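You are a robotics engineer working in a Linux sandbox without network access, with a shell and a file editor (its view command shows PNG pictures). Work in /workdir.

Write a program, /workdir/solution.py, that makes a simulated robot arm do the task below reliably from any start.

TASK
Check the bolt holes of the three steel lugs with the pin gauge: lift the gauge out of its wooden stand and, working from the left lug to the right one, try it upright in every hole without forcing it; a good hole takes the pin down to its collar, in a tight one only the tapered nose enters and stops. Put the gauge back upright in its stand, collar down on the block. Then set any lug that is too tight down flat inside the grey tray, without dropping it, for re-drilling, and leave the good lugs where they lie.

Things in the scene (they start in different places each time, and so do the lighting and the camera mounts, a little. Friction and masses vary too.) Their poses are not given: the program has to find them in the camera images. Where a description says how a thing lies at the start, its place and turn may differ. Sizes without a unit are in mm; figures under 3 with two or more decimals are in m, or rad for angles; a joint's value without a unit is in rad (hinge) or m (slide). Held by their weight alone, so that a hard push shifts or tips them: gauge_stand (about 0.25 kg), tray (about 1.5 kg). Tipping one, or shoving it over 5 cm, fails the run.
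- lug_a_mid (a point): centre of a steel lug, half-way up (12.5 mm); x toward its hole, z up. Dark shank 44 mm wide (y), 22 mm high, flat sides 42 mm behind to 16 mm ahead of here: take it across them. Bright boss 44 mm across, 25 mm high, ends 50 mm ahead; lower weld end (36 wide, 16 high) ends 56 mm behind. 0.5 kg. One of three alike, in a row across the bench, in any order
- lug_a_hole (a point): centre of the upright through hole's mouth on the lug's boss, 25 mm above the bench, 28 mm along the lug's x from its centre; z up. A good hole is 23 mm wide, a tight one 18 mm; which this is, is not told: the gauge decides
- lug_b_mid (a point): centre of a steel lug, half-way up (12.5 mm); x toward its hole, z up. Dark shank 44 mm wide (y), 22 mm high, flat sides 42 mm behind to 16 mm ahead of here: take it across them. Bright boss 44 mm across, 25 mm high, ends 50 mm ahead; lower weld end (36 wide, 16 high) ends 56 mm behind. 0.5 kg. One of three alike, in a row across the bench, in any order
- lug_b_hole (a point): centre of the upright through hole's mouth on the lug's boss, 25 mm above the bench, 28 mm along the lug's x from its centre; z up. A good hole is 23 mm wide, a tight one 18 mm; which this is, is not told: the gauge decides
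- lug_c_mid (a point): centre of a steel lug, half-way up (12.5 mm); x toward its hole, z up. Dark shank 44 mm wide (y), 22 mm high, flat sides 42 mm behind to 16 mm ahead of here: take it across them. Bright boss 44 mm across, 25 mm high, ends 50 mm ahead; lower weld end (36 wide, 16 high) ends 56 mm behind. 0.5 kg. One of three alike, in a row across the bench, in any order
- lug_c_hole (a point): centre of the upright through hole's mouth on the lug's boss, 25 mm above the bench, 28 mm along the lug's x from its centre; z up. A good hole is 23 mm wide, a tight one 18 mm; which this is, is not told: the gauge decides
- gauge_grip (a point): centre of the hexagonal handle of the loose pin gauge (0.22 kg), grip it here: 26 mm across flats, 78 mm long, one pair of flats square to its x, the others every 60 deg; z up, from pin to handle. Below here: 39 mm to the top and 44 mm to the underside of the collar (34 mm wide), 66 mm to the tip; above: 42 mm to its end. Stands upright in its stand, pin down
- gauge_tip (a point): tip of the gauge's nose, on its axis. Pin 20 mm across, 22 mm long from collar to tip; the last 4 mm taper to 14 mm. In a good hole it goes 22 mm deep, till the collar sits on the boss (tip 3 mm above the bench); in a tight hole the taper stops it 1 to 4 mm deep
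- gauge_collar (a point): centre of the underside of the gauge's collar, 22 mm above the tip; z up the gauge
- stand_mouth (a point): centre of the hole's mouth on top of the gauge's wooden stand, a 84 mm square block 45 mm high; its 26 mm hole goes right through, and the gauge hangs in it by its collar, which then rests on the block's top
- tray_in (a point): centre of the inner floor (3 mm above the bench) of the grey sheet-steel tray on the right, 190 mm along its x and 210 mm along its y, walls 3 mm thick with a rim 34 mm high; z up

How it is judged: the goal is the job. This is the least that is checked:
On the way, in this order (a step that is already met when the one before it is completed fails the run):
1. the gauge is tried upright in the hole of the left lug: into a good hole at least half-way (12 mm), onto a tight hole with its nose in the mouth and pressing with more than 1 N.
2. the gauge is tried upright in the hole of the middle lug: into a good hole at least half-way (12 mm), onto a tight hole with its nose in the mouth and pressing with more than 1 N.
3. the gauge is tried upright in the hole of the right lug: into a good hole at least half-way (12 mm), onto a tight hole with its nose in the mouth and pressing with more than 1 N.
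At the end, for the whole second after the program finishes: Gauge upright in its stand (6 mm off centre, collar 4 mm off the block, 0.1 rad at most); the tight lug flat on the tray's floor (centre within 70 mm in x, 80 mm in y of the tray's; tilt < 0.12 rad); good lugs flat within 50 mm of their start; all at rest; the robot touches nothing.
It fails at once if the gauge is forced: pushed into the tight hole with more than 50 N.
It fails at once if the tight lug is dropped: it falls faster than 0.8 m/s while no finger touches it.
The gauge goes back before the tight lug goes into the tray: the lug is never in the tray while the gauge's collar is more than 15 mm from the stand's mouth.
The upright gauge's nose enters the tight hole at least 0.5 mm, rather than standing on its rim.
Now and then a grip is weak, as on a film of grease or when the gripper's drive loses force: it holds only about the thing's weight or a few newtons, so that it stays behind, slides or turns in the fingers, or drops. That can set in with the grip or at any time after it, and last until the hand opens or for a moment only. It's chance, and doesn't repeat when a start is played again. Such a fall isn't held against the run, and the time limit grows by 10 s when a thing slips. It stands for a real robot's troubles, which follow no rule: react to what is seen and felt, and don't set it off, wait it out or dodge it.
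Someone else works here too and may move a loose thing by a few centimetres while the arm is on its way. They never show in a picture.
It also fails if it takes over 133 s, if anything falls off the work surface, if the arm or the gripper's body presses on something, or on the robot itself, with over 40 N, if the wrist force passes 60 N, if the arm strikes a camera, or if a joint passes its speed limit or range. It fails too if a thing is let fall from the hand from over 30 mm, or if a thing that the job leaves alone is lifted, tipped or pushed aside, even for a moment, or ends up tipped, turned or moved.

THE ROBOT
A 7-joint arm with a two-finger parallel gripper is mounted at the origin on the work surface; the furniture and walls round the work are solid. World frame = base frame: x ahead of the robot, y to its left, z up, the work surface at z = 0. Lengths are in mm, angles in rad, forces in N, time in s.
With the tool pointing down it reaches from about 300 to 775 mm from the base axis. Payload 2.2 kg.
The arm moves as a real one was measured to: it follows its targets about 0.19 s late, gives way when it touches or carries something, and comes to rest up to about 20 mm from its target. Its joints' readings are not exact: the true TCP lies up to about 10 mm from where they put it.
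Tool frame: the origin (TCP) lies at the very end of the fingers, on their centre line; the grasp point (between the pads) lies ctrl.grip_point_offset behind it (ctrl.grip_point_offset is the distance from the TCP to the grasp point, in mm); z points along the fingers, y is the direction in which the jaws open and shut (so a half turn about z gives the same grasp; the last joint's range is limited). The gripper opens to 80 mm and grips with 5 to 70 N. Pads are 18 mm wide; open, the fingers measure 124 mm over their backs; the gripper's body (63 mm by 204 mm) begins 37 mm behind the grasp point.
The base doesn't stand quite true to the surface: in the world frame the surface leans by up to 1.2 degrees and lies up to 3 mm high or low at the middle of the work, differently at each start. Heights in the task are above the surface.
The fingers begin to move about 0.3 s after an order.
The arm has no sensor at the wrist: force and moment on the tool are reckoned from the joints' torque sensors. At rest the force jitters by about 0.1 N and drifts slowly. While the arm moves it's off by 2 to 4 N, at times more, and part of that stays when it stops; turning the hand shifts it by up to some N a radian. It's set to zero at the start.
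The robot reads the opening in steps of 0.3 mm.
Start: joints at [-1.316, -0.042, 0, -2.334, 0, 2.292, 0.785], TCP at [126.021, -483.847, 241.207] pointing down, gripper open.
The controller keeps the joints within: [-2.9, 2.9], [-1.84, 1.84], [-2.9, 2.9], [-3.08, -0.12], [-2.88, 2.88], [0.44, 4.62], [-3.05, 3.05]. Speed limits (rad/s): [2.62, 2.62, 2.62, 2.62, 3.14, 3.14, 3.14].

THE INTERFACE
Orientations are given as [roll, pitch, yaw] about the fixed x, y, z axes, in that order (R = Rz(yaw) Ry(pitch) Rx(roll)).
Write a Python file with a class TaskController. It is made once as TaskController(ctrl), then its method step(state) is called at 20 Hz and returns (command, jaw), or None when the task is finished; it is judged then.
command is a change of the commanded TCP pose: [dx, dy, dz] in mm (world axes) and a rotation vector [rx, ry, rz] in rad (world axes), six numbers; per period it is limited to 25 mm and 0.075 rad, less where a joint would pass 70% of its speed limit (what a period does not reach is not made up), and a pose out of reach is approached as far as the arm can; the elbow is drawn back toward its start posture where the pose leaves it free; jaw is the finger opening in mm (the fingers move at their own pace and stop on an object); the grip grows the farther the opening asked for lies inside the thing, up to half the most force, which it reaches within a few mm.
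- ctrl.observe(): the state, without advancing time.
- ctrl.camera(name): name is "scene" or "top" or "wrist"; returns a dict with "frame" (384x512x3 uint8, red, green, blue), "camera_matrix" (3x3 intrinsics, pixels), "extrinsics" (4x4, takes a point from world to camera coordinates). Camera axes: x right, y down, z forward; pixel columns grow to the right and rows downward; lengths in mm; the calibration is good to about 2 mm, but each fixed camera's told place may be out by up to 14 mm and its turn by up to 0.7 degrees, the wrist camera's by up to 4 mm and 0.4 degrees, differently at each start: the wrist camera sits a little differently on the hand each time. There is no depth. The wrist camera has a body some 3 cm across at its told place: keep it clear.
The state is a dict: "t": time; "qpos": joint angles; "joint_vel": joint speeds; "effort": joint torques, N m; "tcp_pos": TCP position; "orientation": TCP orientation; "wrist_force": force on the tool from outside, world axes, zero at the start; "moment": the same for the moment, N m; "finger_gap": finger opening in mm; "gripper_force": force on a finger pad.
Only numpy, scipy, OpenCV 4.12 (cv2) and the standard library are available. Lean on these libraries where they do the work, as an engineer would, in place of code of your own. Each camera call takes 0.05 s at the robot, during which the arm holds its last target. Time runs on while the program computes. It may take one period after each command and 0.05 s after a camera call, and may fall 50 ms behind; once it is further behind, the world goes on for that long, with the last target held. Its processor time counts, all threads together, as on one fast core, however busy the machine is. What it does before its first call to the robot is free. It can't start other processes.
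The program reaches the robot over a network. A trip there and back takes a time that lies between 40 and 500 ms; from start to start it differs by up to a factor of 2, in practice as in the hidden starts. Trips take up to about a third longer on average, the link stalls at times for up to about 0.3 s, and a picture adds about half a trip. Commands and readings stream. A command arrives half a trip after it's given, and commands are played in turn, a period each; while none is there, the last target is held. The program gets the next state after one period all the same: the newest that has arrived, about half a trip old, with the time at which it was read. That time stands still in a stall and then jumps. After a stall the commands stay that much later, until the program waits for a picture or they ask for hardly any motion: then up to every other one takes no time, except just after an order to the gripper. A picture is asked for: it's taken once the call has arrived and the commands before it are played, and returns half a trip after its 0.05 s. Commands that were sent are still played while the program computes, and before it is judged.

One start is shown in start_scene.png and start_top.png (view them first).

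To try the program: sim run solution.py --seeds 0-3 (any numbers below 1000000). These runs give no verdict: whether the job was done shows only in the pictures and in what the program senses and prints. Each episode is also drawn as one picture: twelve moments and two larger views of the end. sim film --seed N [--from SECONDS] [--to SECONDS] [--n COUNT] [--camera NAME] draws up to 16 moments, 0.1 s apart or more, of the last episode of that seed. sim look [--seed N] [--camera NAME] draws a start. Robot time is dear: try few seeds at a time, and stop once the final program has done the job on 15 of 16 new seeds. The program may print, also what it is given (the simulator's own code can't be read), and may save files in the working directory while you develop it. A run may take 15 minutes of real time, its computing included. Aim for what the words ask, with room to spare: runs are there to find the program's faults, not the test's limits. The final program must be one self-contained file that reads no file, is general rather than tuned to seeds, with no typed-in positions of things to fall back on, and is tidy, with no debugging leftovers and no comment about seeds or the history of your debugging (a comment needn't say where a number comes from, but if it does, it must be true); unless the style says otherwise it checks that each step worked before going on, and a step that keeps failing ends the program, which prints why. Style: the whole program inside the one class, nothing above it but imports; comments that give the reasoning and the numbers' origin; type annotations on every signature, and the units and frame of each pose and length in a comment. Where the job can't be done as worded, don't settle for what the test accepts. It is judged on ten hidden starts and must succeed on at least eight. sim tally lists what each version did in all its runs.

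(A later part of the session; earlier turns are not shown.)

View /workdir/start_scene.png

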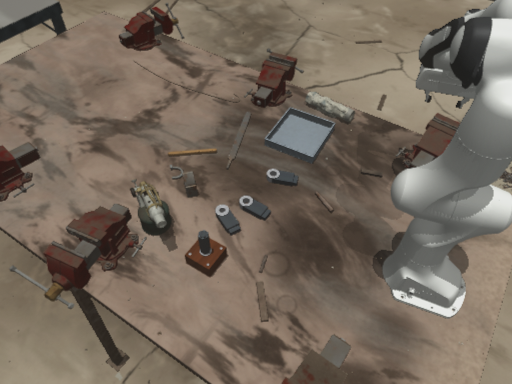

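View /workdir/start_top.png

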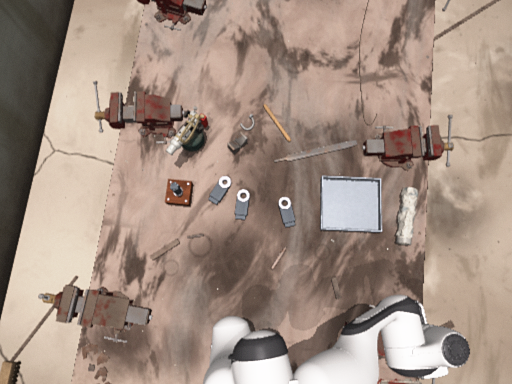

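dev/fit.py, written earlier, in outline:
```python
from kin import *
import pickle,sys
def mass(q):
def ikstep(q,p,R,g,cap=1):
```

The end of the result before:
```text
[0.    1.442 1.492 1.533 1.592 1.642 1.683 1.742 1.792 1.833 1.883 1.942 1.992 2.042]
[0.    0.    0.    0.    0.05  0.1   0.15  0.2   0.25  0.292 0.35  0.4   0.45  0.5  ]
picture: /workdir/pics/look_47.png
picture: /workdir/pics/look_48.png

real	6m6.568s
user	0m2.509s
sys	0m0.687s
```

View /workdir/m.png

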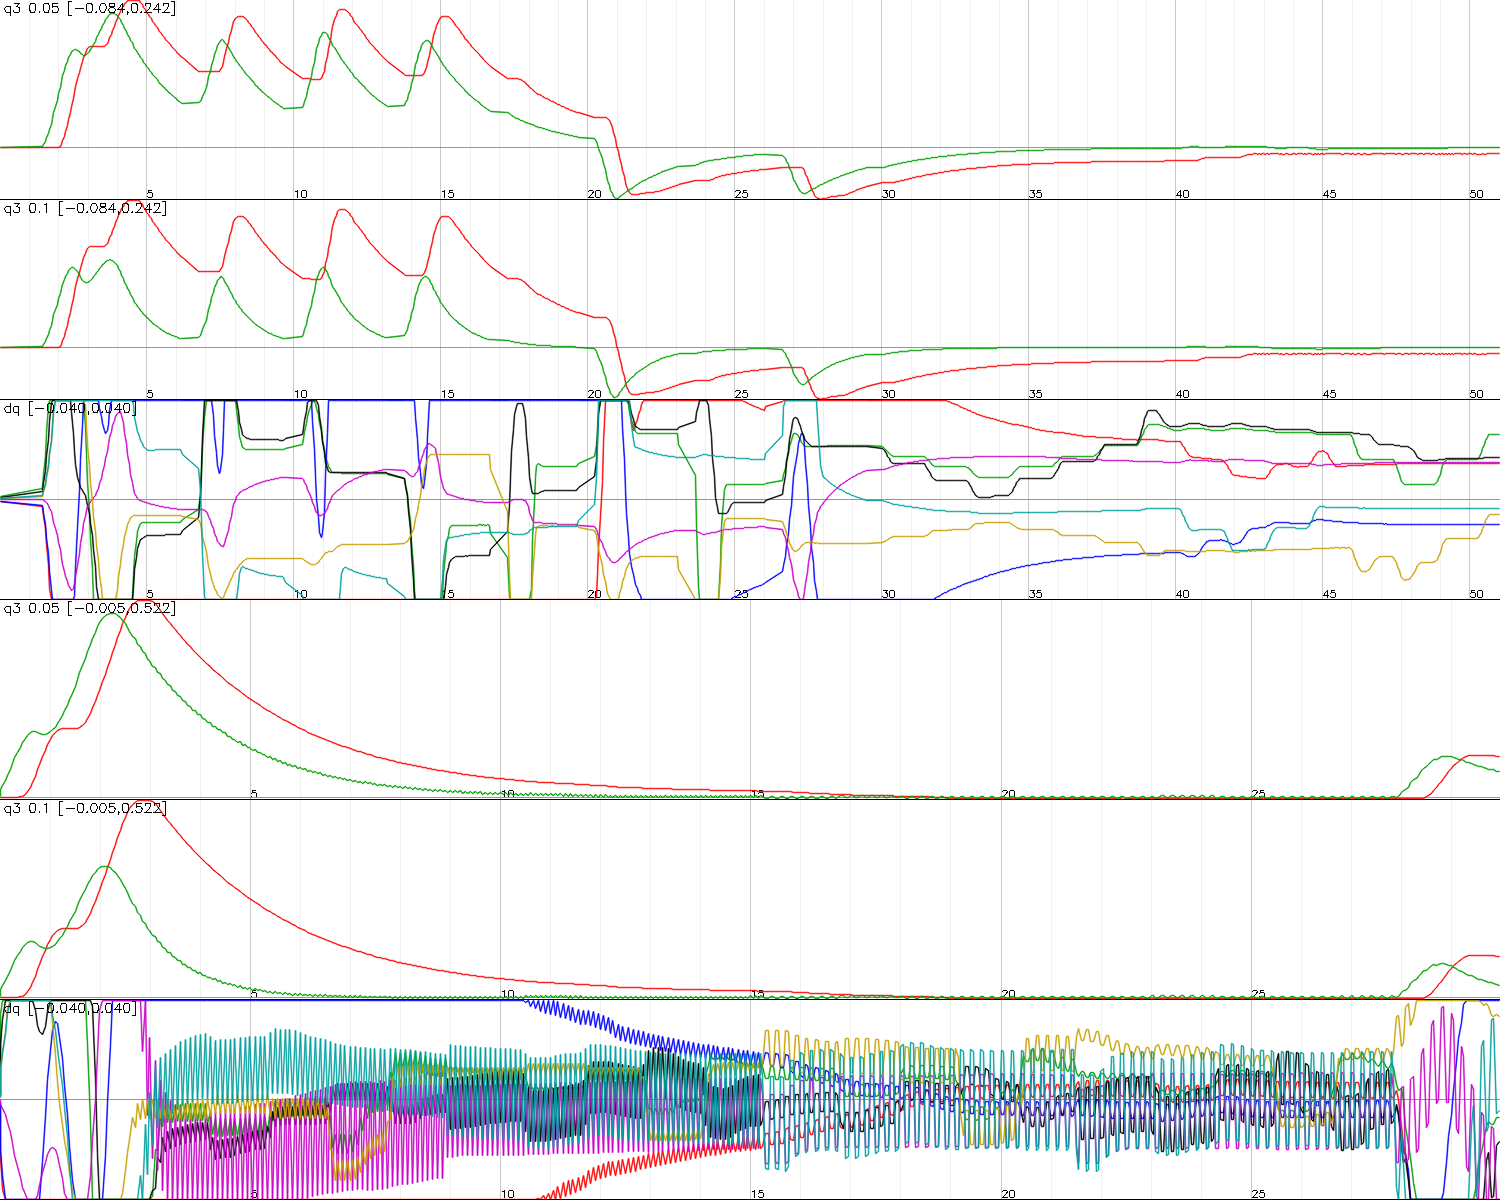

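```bash
cd /workdir/dev; cat > fit2.py <<'E'
from fit import *
names=['Kq']*7+['Kx']*2+['Dq']*7+['Dx']*2+['fr']*7+['arm']*2+['filt','d1','d2']+['b']*7+['mass','g']
x0=np.r_[np.log([40,30,50,25,35,25,10,750,15,4,6,5,5,3,2,1,37,2,1,1.1,1,1.2,.7,.45,.4,.2,.08,.03]),.35,.35,np.zeros(7),0,0]
dt=.00625
def prep(fn,tm,t0):
    t,Q,QT,L=load(fn,.036,tm); _,_,QT2,_=load(fn,.044,tm)
    play=t.copy()
    if t[1]==0: play[:3]=[-.15,-.1,-.05]
    ts=np.arange(t0,t[-1],dt); Qi=np.array([np.interp(ts,t,q) for q in Q.T]).T
    J=np.array([fk(q,107)[1] for q in Qi[::8]]);M=np.array([mass(q) for q in Qi[::8]]);Jt=np.array([fk(q)[1] for q in Qi[::8]])
    # smooth play times
    pl=play.copy()
    for i in range(1,len(pl)):
        pl[i]=pl[i-1]+.05 if play[i]-pl[i-1]<.2 else play[i]
    return dict(t=t,Q=Q,QT=QT,dQT=QT2-QT,pl=pl,ts=ts,Qi=Qi,J=J,M=M,Jt=Jt)
def sim(X,D,di):
    B=len(X);E=np.exp(X);q=np.tile(D['Qi'][0],(B,1));v=np.zeros((B,7));f=np.zeros((B,7));qf=q.copy();out=[]
    fr=E[:,18:25];I=np.eye(7);al=1-np.exp(-dt/E[:,27:28]);arm=np.c_[np.repeat(E[:,25:26],4,1),np.repeat(E[:,26:27],3,1)]
    TG=np.zeros((len(D['ts']),B,7))
    for b in range(B):
        QT=D['QT']+D['dQT']*X[b,38]
        tt=np.c_[D['pl'],D['pl']+.05].ravel()+X[b,28+di]; qq=np.stack([np.r_[QT[:1],QT[:-1]],QT],1).reshape(-1,7)
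        for j in range(7): TG[:,b,j]=np.interp(D['ts'],tt,qq[:,j])
    for k in range(len(D['ts'])):
        if k%8==0:
            J=D['J'][k//8];A=J[:3].T@J[:3];C=J[3:].T@J[3:]
            K=E[:,:7,None]*I+E[:,7,None,None]*A+E[:,8,None,None]*C
            Dm=E[:,9:16,None]*I+E[:,16,None,None]*A+E[:,17,None,None]*C
            M=D['M'][k//8]+arm[:,:,None]*I; W=np.linalg.inv(M+dt*Dm)*dt; Wd=np.einsum('bii->bi',W).copy()
            bias=X[:,30:37]-X[:,37:38]*J[2]
            out.append(q.copy())
        qf+=al*(TG[k]-qf)
        tau=np.einsum('bij,bj->bi',K,qf-q)-np.einsum('bij,bj->bi',Dm,v)+bias+f
        v=v+np.einsum('bij,bj->bi',W,tau)
        for it in range(2):
            for j in range(7):
                fn=np.minimum(np.maximum(f[:,j]-v[:,j]/Wd[:,j],-fr[:,j]),fr[:,j]);v+=W[:,:,j]*(fn-f[:,j])[:,None];f[:,j]=fn
        q=q+v*dt
    return np.array(out).transpose(1,0,2)
def res(X,DS):
    r=[]
    for di,D in enumerate(DS):
        e=sim(X,D,di)-D['Qi'][::8]; c=np.einsum('kij,bkj->bki',D['Jt'],e)*[1000,1000,1000,200,200,100]
        ts=D['ts'][::8];near=np.min(abs(ts[:,None]-D['t']),1)<.06
        sp=np.linalg.norm(np.gradient(D['Qi'][::8],axis=0),axis=1)/.05
        w=near/(1+sp/.15)
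        r.append((np.concatenate([c,e[:,:,2:3]*50],2)*w[:,None]).reshape(len(X),-1))
    r=np.concatenate(r,1); return np.c_[np.sign(r)*np.sqrt(2*(np.sqrt(1+(r/.5)**2)-1)),(X-x0)*3]
if __name__=='__main__':
    DS=[prep('d/p1.pkl',51,1.45),prep('d/p2.pkl',30,0)]
    x=x0.copy();h=np.full(len(x),.03);h[28:30]=.005
    for it in range(14):
        R=res(np.vstack([x,x+np.diag(h),x-np.diag(h)]),DS);n=len(x);Jc=((R[1:n+1]-R[n+1:])/h[:,None]/2).T
        H=Jc.T@Jc;C=[x-s*np.linalg.solve(H+l*np.eye(n),Jc.T@R[0]) for l in (1,30,300,3000) for s in (.5,1,2)]
        c=(res(np.array(C),DS)**2).sum(1);print(it,(R[0]**2).sum(),c.min(),flush=True)
        if c.min()<(R[0]**2).sum(): x=C[c.argmin()]
    np.save('x.npy',x);E=np.exp(x);print('Kq',E[:7],'Kx',E[7:9],'\nDq',E[9:16],E[16:18],'\nfr',E[18:25],'arm',E[25:27],'filt',E[27],x[28:])
    S=[]
    for di,D in enumerate(DS):
        e=sim(x[None],D,di)[0]-D['Qi'][::8]; c=np.einsum('kij,kj->ki',D['Jt'],e);S+=[('p',D['ts'][::8],np.clip(c[:,:3]*1000,-4,4)),('r',D['ts'][::8],np.clip(c[:,3:],-.02,.02))]
    plot(S,'../m.png')
E
time OMP_NUM_THREADS=1 python3 fit2.py; cd ..;  python3 -c "
import cv2,numpy as np
im=[cv2.imread(f'pics/look_{i}.png')[110:260,120:440] for i in range(9,49)]
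cv2.imwrite('m2.png',np.vstack([np.hstack(im[i:i+5]) for i in range(0,40,5)]))"
```

View /workdir/m.png

View /workdir/m2.png

```text
0 28287.62794778782 5266.366804488697
1 5266.366804488697 1304.0344087869998
2 1304.0344087869998 839.4715015324603
3 839.4715015324603 808.582566035147
4 808.582566035147 807.319702244291
5 807.319702244291 807.2928823515305
6 807.2928823515305 807.0306568384156
7 807.0306568384156 806.4702589552504
8 806.4702589552504 806.2848317690715
9 806.2848317690715 806.2900660453881
10 806.2848317690715 806.2900660453881
11 806.2848317690715 806.2900660453881
12 806.2848317690715 806.2900660453881
13 806.2848317690715 806.2900660453881
Kq [44.622 23.545 54.762 20.54  37.89  22.34   9.388] Kx [372.77   14.524] 
Dq [5.066 5.698 5.076 4.701 3.125 2.193 1.152] [37.225  2.096] 
fr [0.741 0.971 0.749 0.83  0.753 0.751 0.415] arm [0.081 0.042] filt 0.00703502286497735 [ 0.37   0.378  0.094 -0.241 -0.204  0.428 -0.201  0.235 -0.045  1.944  0.164]

real	2m49.228s
user	2m47.955s
sys	0m0.594s
```

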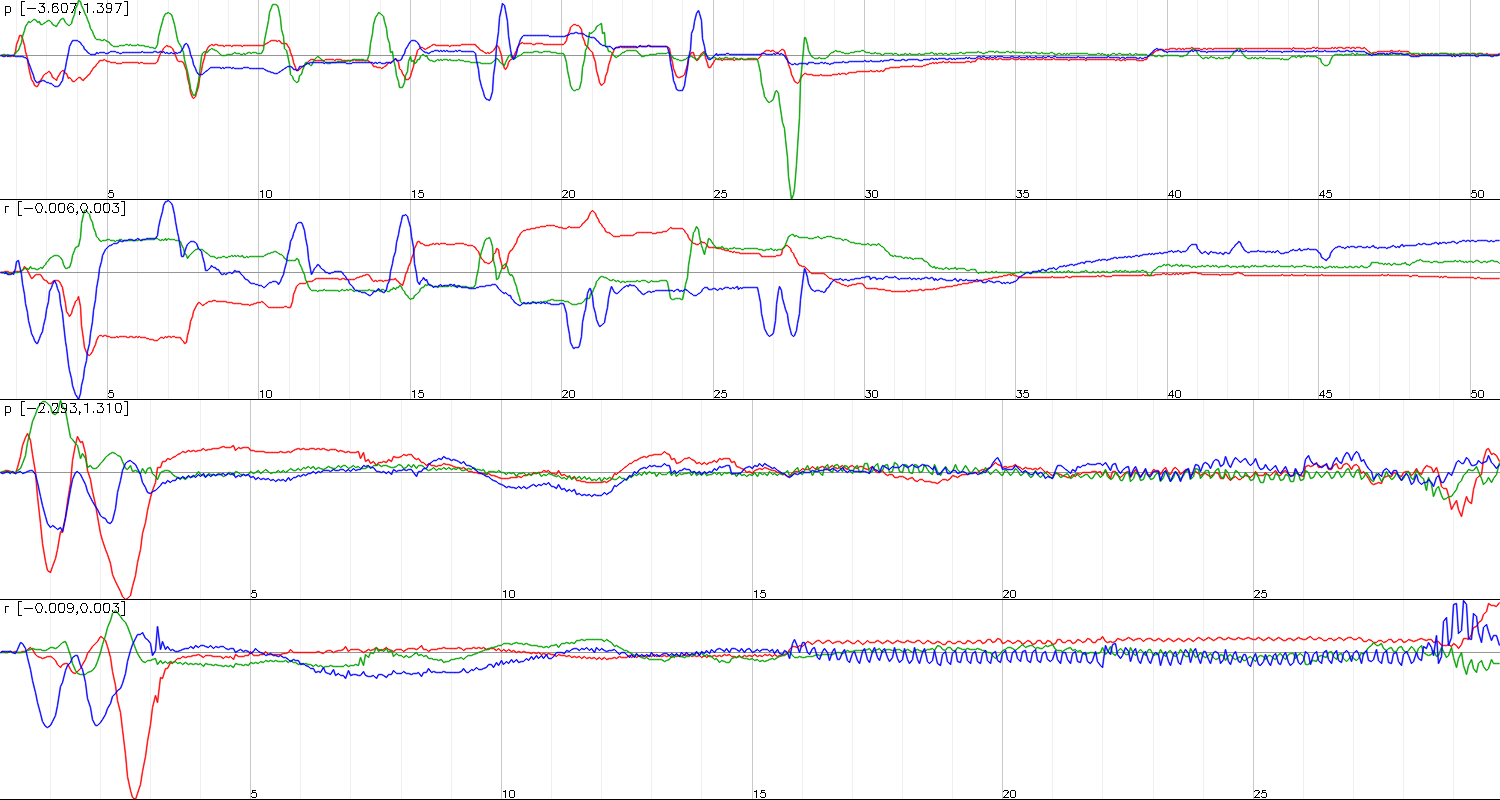

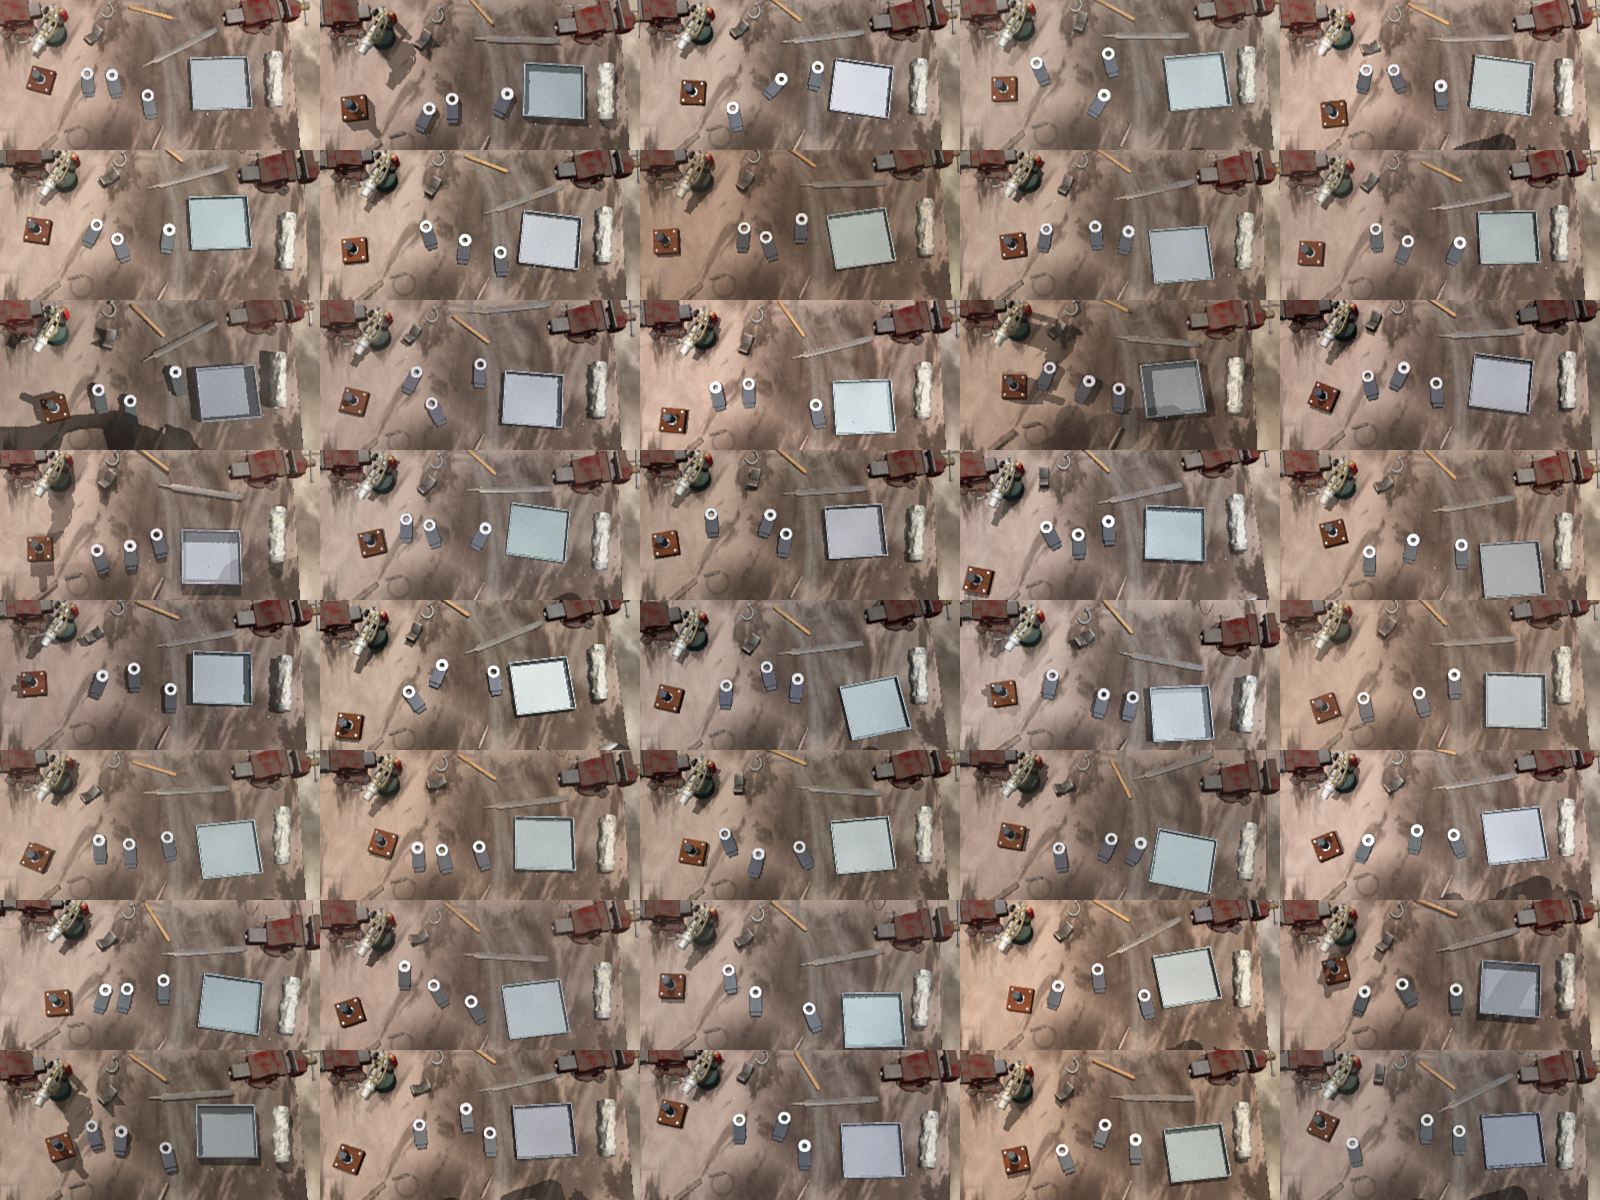

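```bash
cd /workdir/dev; cat > mock.py <<'E'
from fit import *
from multiprocessing import Pool
X=np.load('x.npy');E=np.exp(X);dt=.00625
class Arm:
    def __init__(s,seed,q,load=2.2):
        r=s.r=np.random.default_rng(seed);s.q=q.copy();s.qt=q.copy();s.qa=q.copy();s.v=np.zeros(7);s.f=np.zeros(7);s.t=0
        s.fr=E[18:25]*r.uniform(.75,1.3)*r.uniform(.8,1.25,7);s.b=r.normal(0,.25,7)*[1,1,1,1,1,1,.3];s.m=r.normal(1,1.2)+load;s.rtt=r.uniform(.18,.45)
        T,_=fk(q);s.p=T[:3,3];s.R=Rot.from_matrix(T[:3,:3]);s.H=[q.copy()];s.n=int(round((s.rtt+.03)/.05));s.queue=[None]*s.n
    def phys(s,c):
        if c is not None:
            s.p=s.p+c[:3];s.R=Rot.from_rotvec(c[3:])*s.R;s.qt=ikstep(s.qt,s.p,s.R,.0373)
        J=fk(s.q,107)[1];A=J[:3].T@J[:3];C=J[3:].T@J[3:]
        K=np.diag(E[:7])+E[7]*A+E[8]*C;D=np.diag(E[9:16])+E[16]*A+E[17]*C
        W=np.linalg.inv(mass(s.q)+np.diag([E[25]]*4+[E[26]]*3)+dt*D)*dt
        for k in range(8):
            qf=s.qa+(s.qt-s.qa)*(k+1)/8
            s.v=s.v+W@(K@(qf-s.q)-D@s.v+s.b-s.m*J[2]+s.f)
            for it in range(2):
                for j in range(7):
                    fn=min(max(s.f[j]-s.v[j]/W[j,j],-s.fr[j]),s.fr[j]);s.v+=W[:,j]*(fn-s.f[j]);s.f[j]=fn
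            s.q=s.q+s.v*dt
        s.qa=s.qt.copy();s.t+=.05;s.H.append(s.q.copy())
    def step(s,c):
        s.queue.append(c);s.phys(s.queue.pop(0))
    def pic(s):
        for i in range(int((1.5*s.rtt+.08)/.05)): s.step(None)
class C:
    def __init__(s,arm,P):
        s.a=arm;s.P=P;s.w=np.array([0,0,50.]);s.R=arm.R;s.p=arm.p+s.R.apply(s.w);s.sp=arm.p.copy();s.sR=arm.R;s.trim=np.zeros(6);s.k=0;s.amp=0;s.dith=0
        s.hist=[(-1,np.zeros(6),s.p.copy(),0)];s.model=np.zeros(6);s.vel=np.zeros(6);s.delay=arm.rtt*arm.r.uniform(.85,1.15)+.1;s.log=[];s.learn=np.ones(6);s.errs=[]
    def meas(s):
        T,_=fk(s.a.q);return T[:3,3]+T[:3,:3]@s.w,Rot.from_matrix(T[:3,:3])
    def step(s,vel=np.zeros(6)):
        P=s.P;t=s.a.t;p,R=s.meas();q=s.a.q
        old=[h for h in s.hist if h[0]<=t-s.delay][-1]
        s.model+=(old[1]-s.model)*.05/P['tau']
        e=np.r_[p-old[2],(R*s.R.inv()).as_rotvec()]
        busy=max([h[3] for h in s.hist if t-s.delay-P['quiet']<=h[0]<=t-s.delay+.15]+[0])
        if busy<30 and s.amp>.9:
            g=s.learn*[1,1,1,P['rot'],P['rot'],0]
            if busy>1: g=g*[1,1,0,1,1,0]
            s.trim+=g*(s.model-e-s.trim)*.05/P['flt']
        s.log.append((t,*(p-s.p),*e[3:],p[2]));s.e=p-s.p
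        s.p=s.p+vel[:3]*.05
        Jf=fk(q,107)[1];J=fk(q,219.2+50)[1];A=Jf[:3].T@Jf[:3];Cc=Jf[3:].T@Jf[3:]
        K=np.diag([40,30,50,25,35,25,10])+400*A+15*Cc;D=np.diag([4,6,5,5,3,2,1])+37*A+2*Cc
        qd=np.linalg.pinv(J)@(vel*[.001,.001,.001,1,1,1]);fr=np.array([.75,.95,.75,.85,.75,.75,.4])
        s.amp=min(1,s.amp+.5) if s.dith else max(0,s.amp-.34);s.k+=1
        tau=P['lead']*D@qd+P['ff']*fr*np.tanh(qd/P['v0'])+s.amp*np.array(P['d'])*P['wave'][s.k%len(P['wave'])]+2.2*J[2]
        o=J@np.linalg.solve(K,tau)*[1000,1000,1000,1,1,1]+s.trim
        R=Rot.from_rotvec(o[3:])*s.R;p=s.p+o[:3]-R.apply(s.w)
        c=np.r_[p-s.sp,(R*s.sR.inv()).as_rotvec()];c*=min(1,24.5/(np.linalg.norm(c[:3])+1e-9),.074/(np.linalg.norm(c[3:])+1e-9))
        s.sp=s.sp+c[:3];s.sR=Rot.from_rotvec(c[3:])*s.sR
        s.hist=s.hist[-40:]+[(t,s.trim.copy(),s.p.copy(),np.linalg.norm(vel[:3]))];s.a.step(c)
    def move(s,d,v):
        d=np.array(d,float);L=np.linalg.norm(d);n=int(max(1.5*L/v,np.sqrt(6*L/700),.2)*20);u=np.linspace(0,1,n+1);u=np.diff(u*u*(3-2*u))
        for k in u:s.step(np.r_[d*k*20,0,0,0])
    def wait(s,t):
        for i in range(int(t*20)):s.step()
    def pic(s):
        s.dith=0
        while s.amp>0:s.step()
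        s.a.pic()
    def settle(s,tol):
        t=s.a.t;s.wait(s.delay);n=0
        while s.a.t-t<5 and n<4:
            s.step();n=n+1 if np.linalg.norm(s.e[:2])<tol and abs(s.e[2])<1.5 else 0
        return s.a.t-t
def trial(a):
    seed,P=a;r=np.random.default_rng(seed+99);q=np.array([0.4,.2,0,-2.3,0,2.5,-2.])
    p=np.array([r.uniform(430,580),250,120])
    for i in range(30):q=ikstep(q,p,Rot.from_euler('xyz',[np.pi,0,np.pi]),.5)
    A=Arm(seed,q);c=C(A,P);out=[]
    for i in range(3):
        c.move([r.uniform(-40,40),-r.uniform(70,180),0],250);c.dith=1;c.wait(.5);c.pic();c.dith=1
        c.move([r.normal(0,4),r.normal(0,4),-12],60);ts=c.settle(.6);z=c.p[2];n=len(c.log)
        for k in range(40):c.step(np.array([0,0,-P['v']*min(1,(k+1)/3),0,0,0]))
        L=np.array(c.log[n:]);m=(L[:,-1]<z-3)&(L[:,-1]>z-8);e=np.linalg.norm(L[m,1:3],axis=1).max() if m.any() else 9
        out.append((ts,e,np.abs(L[-1,4:6]).max()));c.dith=0;c.move([0,0,z+12-c.p[2]],100)
    return out,np.array(c.log)
B=dict(tau=.25,quiet=.3,flt=.3,rot=1,lead=1,ff=1,v0=.04,d=[1.8,-2.2,1.8,2.0,-1.7,1.7,0],wave=[1,0,-1,0],v=10)
def ev(**k):
    P={**B,**k}
    with Pool(4) as p:R=p.map(trial,[(i,P) for i in range(12)])
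    o=np.array([r[0] for r in R]);print(k,'settle',o[:,:,0].mean(0),o[:,:,0].max(),'err mean/90/max',np.array([o[:,:,1].mean(),np.percentile(o[:,:,1],90),o[:,:,1].max()]),'tilt %.3f'%o[:,:,2].max(),flush=True);return R
if __name__=='__main__':
    R=ev();plot([('e',L[:,0],np.clip(L[:,1:4],-5,5)) for _,L in R[:5]],'../m.png')
    ev(rot=0);ev(wave=[.5,1,.5,-.5,-1,-.5]);ev(wave=[.5,1,.5,-.5,-1,-.5],rot=0)
    ev(d=[2.7,-3,2.7,3,-2.2,2.2,0]);ev(d=[2.7,3,2.7,3,2.2,2.2,0]);ev(d=[2.7,3,2.7,3,0,0,0],rot=0);ev(d=[2.7,3,2.7,-3,2.2,-2.2,0]);ev(d=[2.7,3,2.7,3,2.2,-2.2,0]);ev(d=[0]*7,rot=0,v0=.005)
E
time OMP_NUM_THREADS=1 python3 mock.py
```

View /workdir/m.png

```text
{} settle [3.975 3.275 3.196] 5.049999999999982 err mean/90/max [1.338 1.991 2.531] tilt 0.004
{'rot': 0} settle [3.917 3.146 3.233] 5.049999999999982 err mean/90/max [1.448 2.276 2.681] tilt 0.017
{'wave': [0.5, 1, 0.5, -0.5, -1, -0.5]} settle [4.875 4.913 5.   ] 5.049999999999982 err mean/90/max [1.95  2.629 2.723] tilt 0.007
{'wave': [0.5, 1, 0.5, -0.5, -1, -0.5], 'rot': 0} settle [4.875 4.913 5.   ] 5.049999999999982 err mean/90/max [2.183 3.042 3.28 ] tilt 0.020
{'d': [2.7, -3, 2.7, 3, -2.2, 2.2, 0]} settle [5.05 5.   5.  ] 5.049999999999982 err mean/90/max [1.603 2.098 2.341] tilt 0.007
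{'d': [2.7, 3, 2.7, 3, 2.2, 2.2, 0]} settle [5.05 5.   5.  ] 5.049999999999982 err mean/90/max [1.695 2.361 2.58 ] tilt 0.006
{'d': [2.7, 3, 2.7, 3, 0, 0, 0], 'rot': 0} settle [5.05 5.   5.  ] 5.049999999999982 err mean/90/max [1.687 2.295 2.891] tilt 0.023
{'d': [2.7, 3, 2.7, -3, 2.2, -2.2, 0]} settle [5.05 5.   5.  ] 5.049999999999982 err mean/90/max [1.884 2.39  2.648] tilt 0.006
{'d': [2.7, 3, 2.7, 3, 2.2, -2.2, 0]} settle [5.05 5.   5.  ] 5.049999999999982 err mean/90/max [1.645 2.019 2.227] tilt 0.007
{'d': [0, 0, 0, 0, 0, 0, 0], 'rot': 0, 'v0': 0.005} settle [4.137 3.608 4.021] 5.049999999999982 err mean/90/max [1.787 2.982 3.53 ] tilt 0.018

real	3m26.826s
user	12m19.828s
sys	0m1.015s
```

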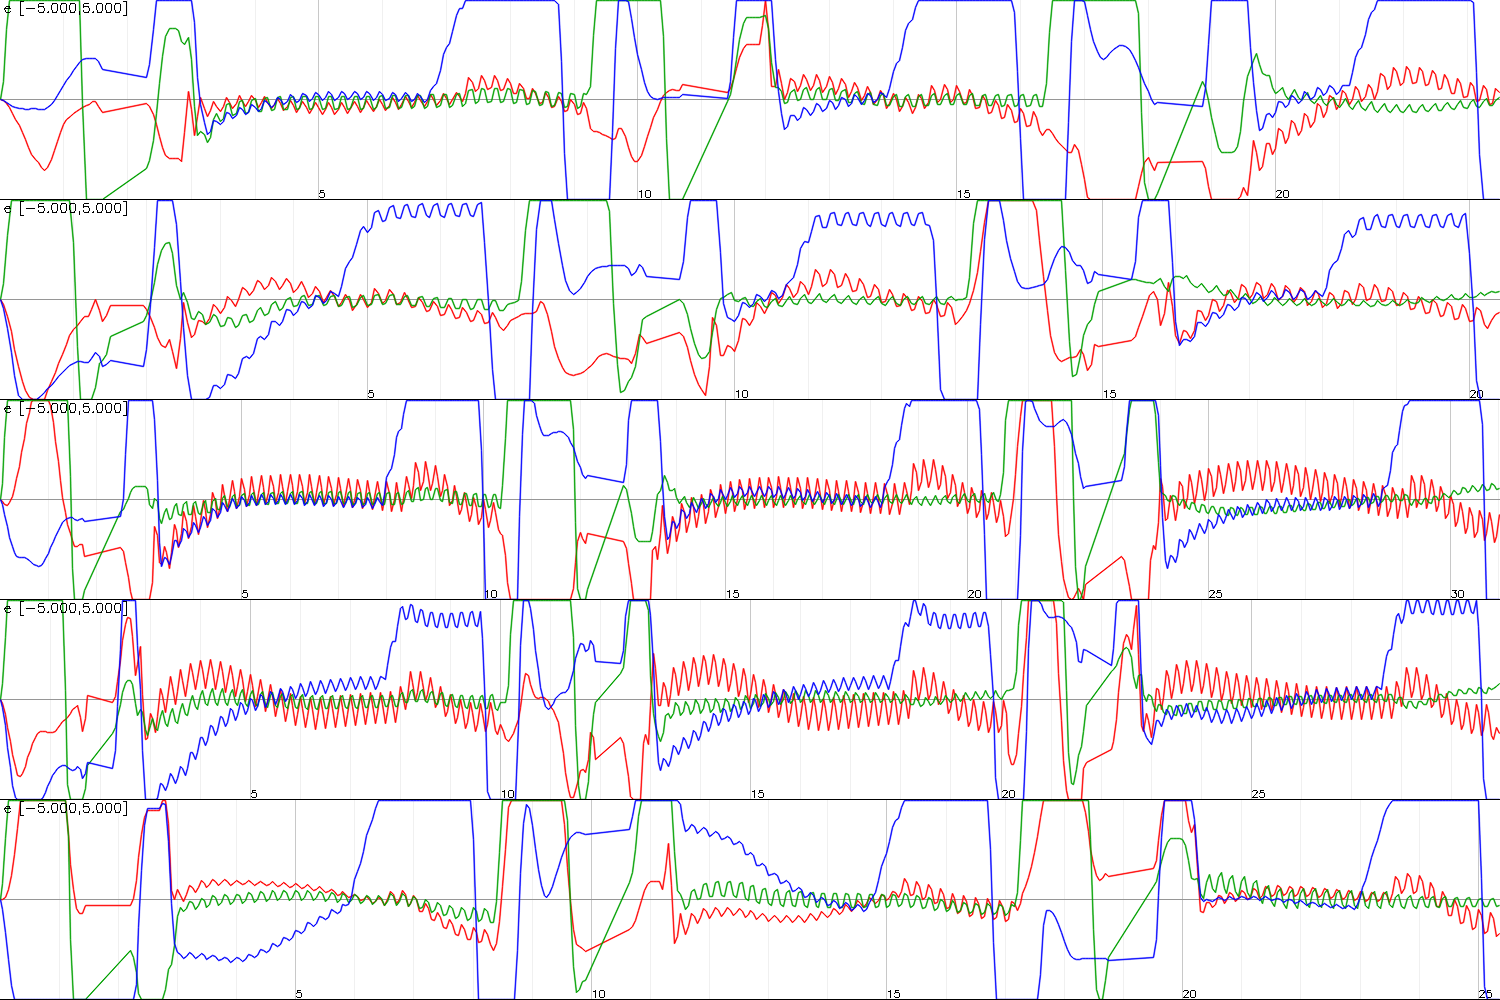

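```bash
cd /workdir/dev; python3 - <<'E'
s=open('mock.py').read()
s=s.replace("s.amp*np.array(P['d'])*P['wave'][s.k%len(P['wave'])]","s.amp*(np.array(P['d'])*P['wave'][s.k%len(P['wave'])]+np.array(P['d2'])*(-1)**s.k)")
s=s.replace("s.e=p-s.p","s.errs=s.errs[-3:]+[p-s.p];s.e=np.mean(s.errs,0)").replace("and n<4","and n<3")
s=s[:s.index("B=dict")]+"""B=dict(tau=.25,quiet=.3,flt=.3,rot=1,lead=1,ff=1,v0=.04,d=[1.8,-2.2,1.8,2.0,0,0,0],d2=[0,0,0,0,-1.3,1.3,0],wave=[1,0,-1,0],v=10)
"""+s[s.index("def ev"):s.index("if __name__")]+"""
if __name__=='__main__':
    import sys
    for i,k in enumerate(eval(sys.argv[1])):
        R=ev(**k)
        if i==0: plot([('e',L[:,0],np.clip(L[:,1:4],-5,5)) for _,L in R[:5]],'../m.png')
"""
open('mock.py','w').write(s)
E
OMP_NUM_THREADS=1 python3 mock.py "[{},dict(rot=0),dict(d=[1.8,-2.2,1.8,2,-1.1,1.1,0],d2=[0]*7),dict(d=[1.8,2.2,1.8,-2,0,0,0]),dict(d=[1.8,2.2,1.8,2,0,0,0]),dict(d=[0]*7,d2=[2.5,-3,2.5,3,-1.3,1.3,0]),dict(d=[0]*7,d2=[2.5,-3,2.5,3,-1.3,1.3,0],rot=0),dict(d=[0]*7,d2=[2.5,3,2.5,3,1.3,1.3,0]),dict(ff=.5),dict(ff=0),dict(v0=.015),dict(v=6),dict(flt=.15),dict(quiet=.1),dict(d=[2.5,-3,2.5,3,0,0,0])]"
```

View /workdir/m.png

```text
{} settle [2.337 1.75  1.763] 4.149999999999985 err mean/90/max [1.07  1.728 2.879] tilt 0.007
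{'rot': 0} settle [2.442 1.625 1.492] 4.249999999999985 err mean/90/max [0.921 1.377 2.377] tilt 0.012
{'d': [1.8, -2.2, 1.8, 2, -1.1, 1.1, 0], 'd2': [0, 0, 0, 0, 0, 0, 0]} settle [2.417 1.667 1.779] 3.5499999999999874 err mean/90/max [1.204 2.02  2.728] tilt 0.013
{'d': [1.8, 2.2, 1.8, -2, 0, 0, 0]} settle [2.383 1.825 1.696] 4.049999999999986 err mean/90/max [1.083 1.86  2.924] tilt 0.007
{'d': [1.8, 2.2, 1.8, 2, 0, 0, 0]} settle [1.979 1.358 1.333] 3.7999999999999865 err mean/90/max [1.007 1.33  2.857] tilt 0.007
{'d': [0, 0, 0, 0, 0, 0, 0], 'd2': [2.5, -3, 2.5, 3, -1.3, 1.3, 0]} settle [3.075 2.763 2.421] 5.000000000000071 err mean/90/max [2.593 4.093 9.   ] tilt 0.013
{'d': [0, 0, 0, 0, 0, 0, 0], 'd2': [2.5, -3, 2.5, 3, -1.3, 1.3, 0], 'rot': 0} settle [2.887 2.829 2.438] 4.7500000000000675 err mean/90/max [2.373 3.892 6.136] tilt 0.011
{'d': [0, 0, 0, 0, 0, 0, 0], 'd2': [2.5, 3, 2.5, 3, 1.3, 1.3, 0]} settle [4.    4.325 4.375] 5.049999999999982 err mean/90/max [ 4.533  9.688 10.578] tilt 0.018
{'ff': 0.5} settle [2.162 1.425 2.242] 4.850000000000069 err mean/90/max [1.412 2.05  3.638] tilt 0.009
{'ff': 0} settle [2.129 1.958 2.638] 4.700000000000067 err mean/90/max [2.081 2.911 4.996] tilt 0.012
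{'v0': 0.015} settle [2.258 1.442 1.546] 4.199999999999985 err mean/90/max [1.429 1.992 2.287] tilt 0.004
{'v': 6} settle [2.337 1.542 1.558] 4.149999999999985 err mean/90/max [0.938 1.307 2.223] tilt 0.007
{'flt': 0.15} settle [1.892 1.813 2.025] 3.600000000000051 err mean/90/max [1.13  1.668 2.613] tilt 0.004
{'quiet': 0.1} settle [2.158 1.988 2.133] 4.049999999999986 err mean/90/max [1.062 1.602 3.07 ] tilt 0.004
{'d': [2.5, -3, 2.5, 3, 0, 0, 0]} settle [2.154 1.517 1.321] 3.8499999999999863 err mean/90/max [1.186 1.628 2.742] tilt 0.006
```

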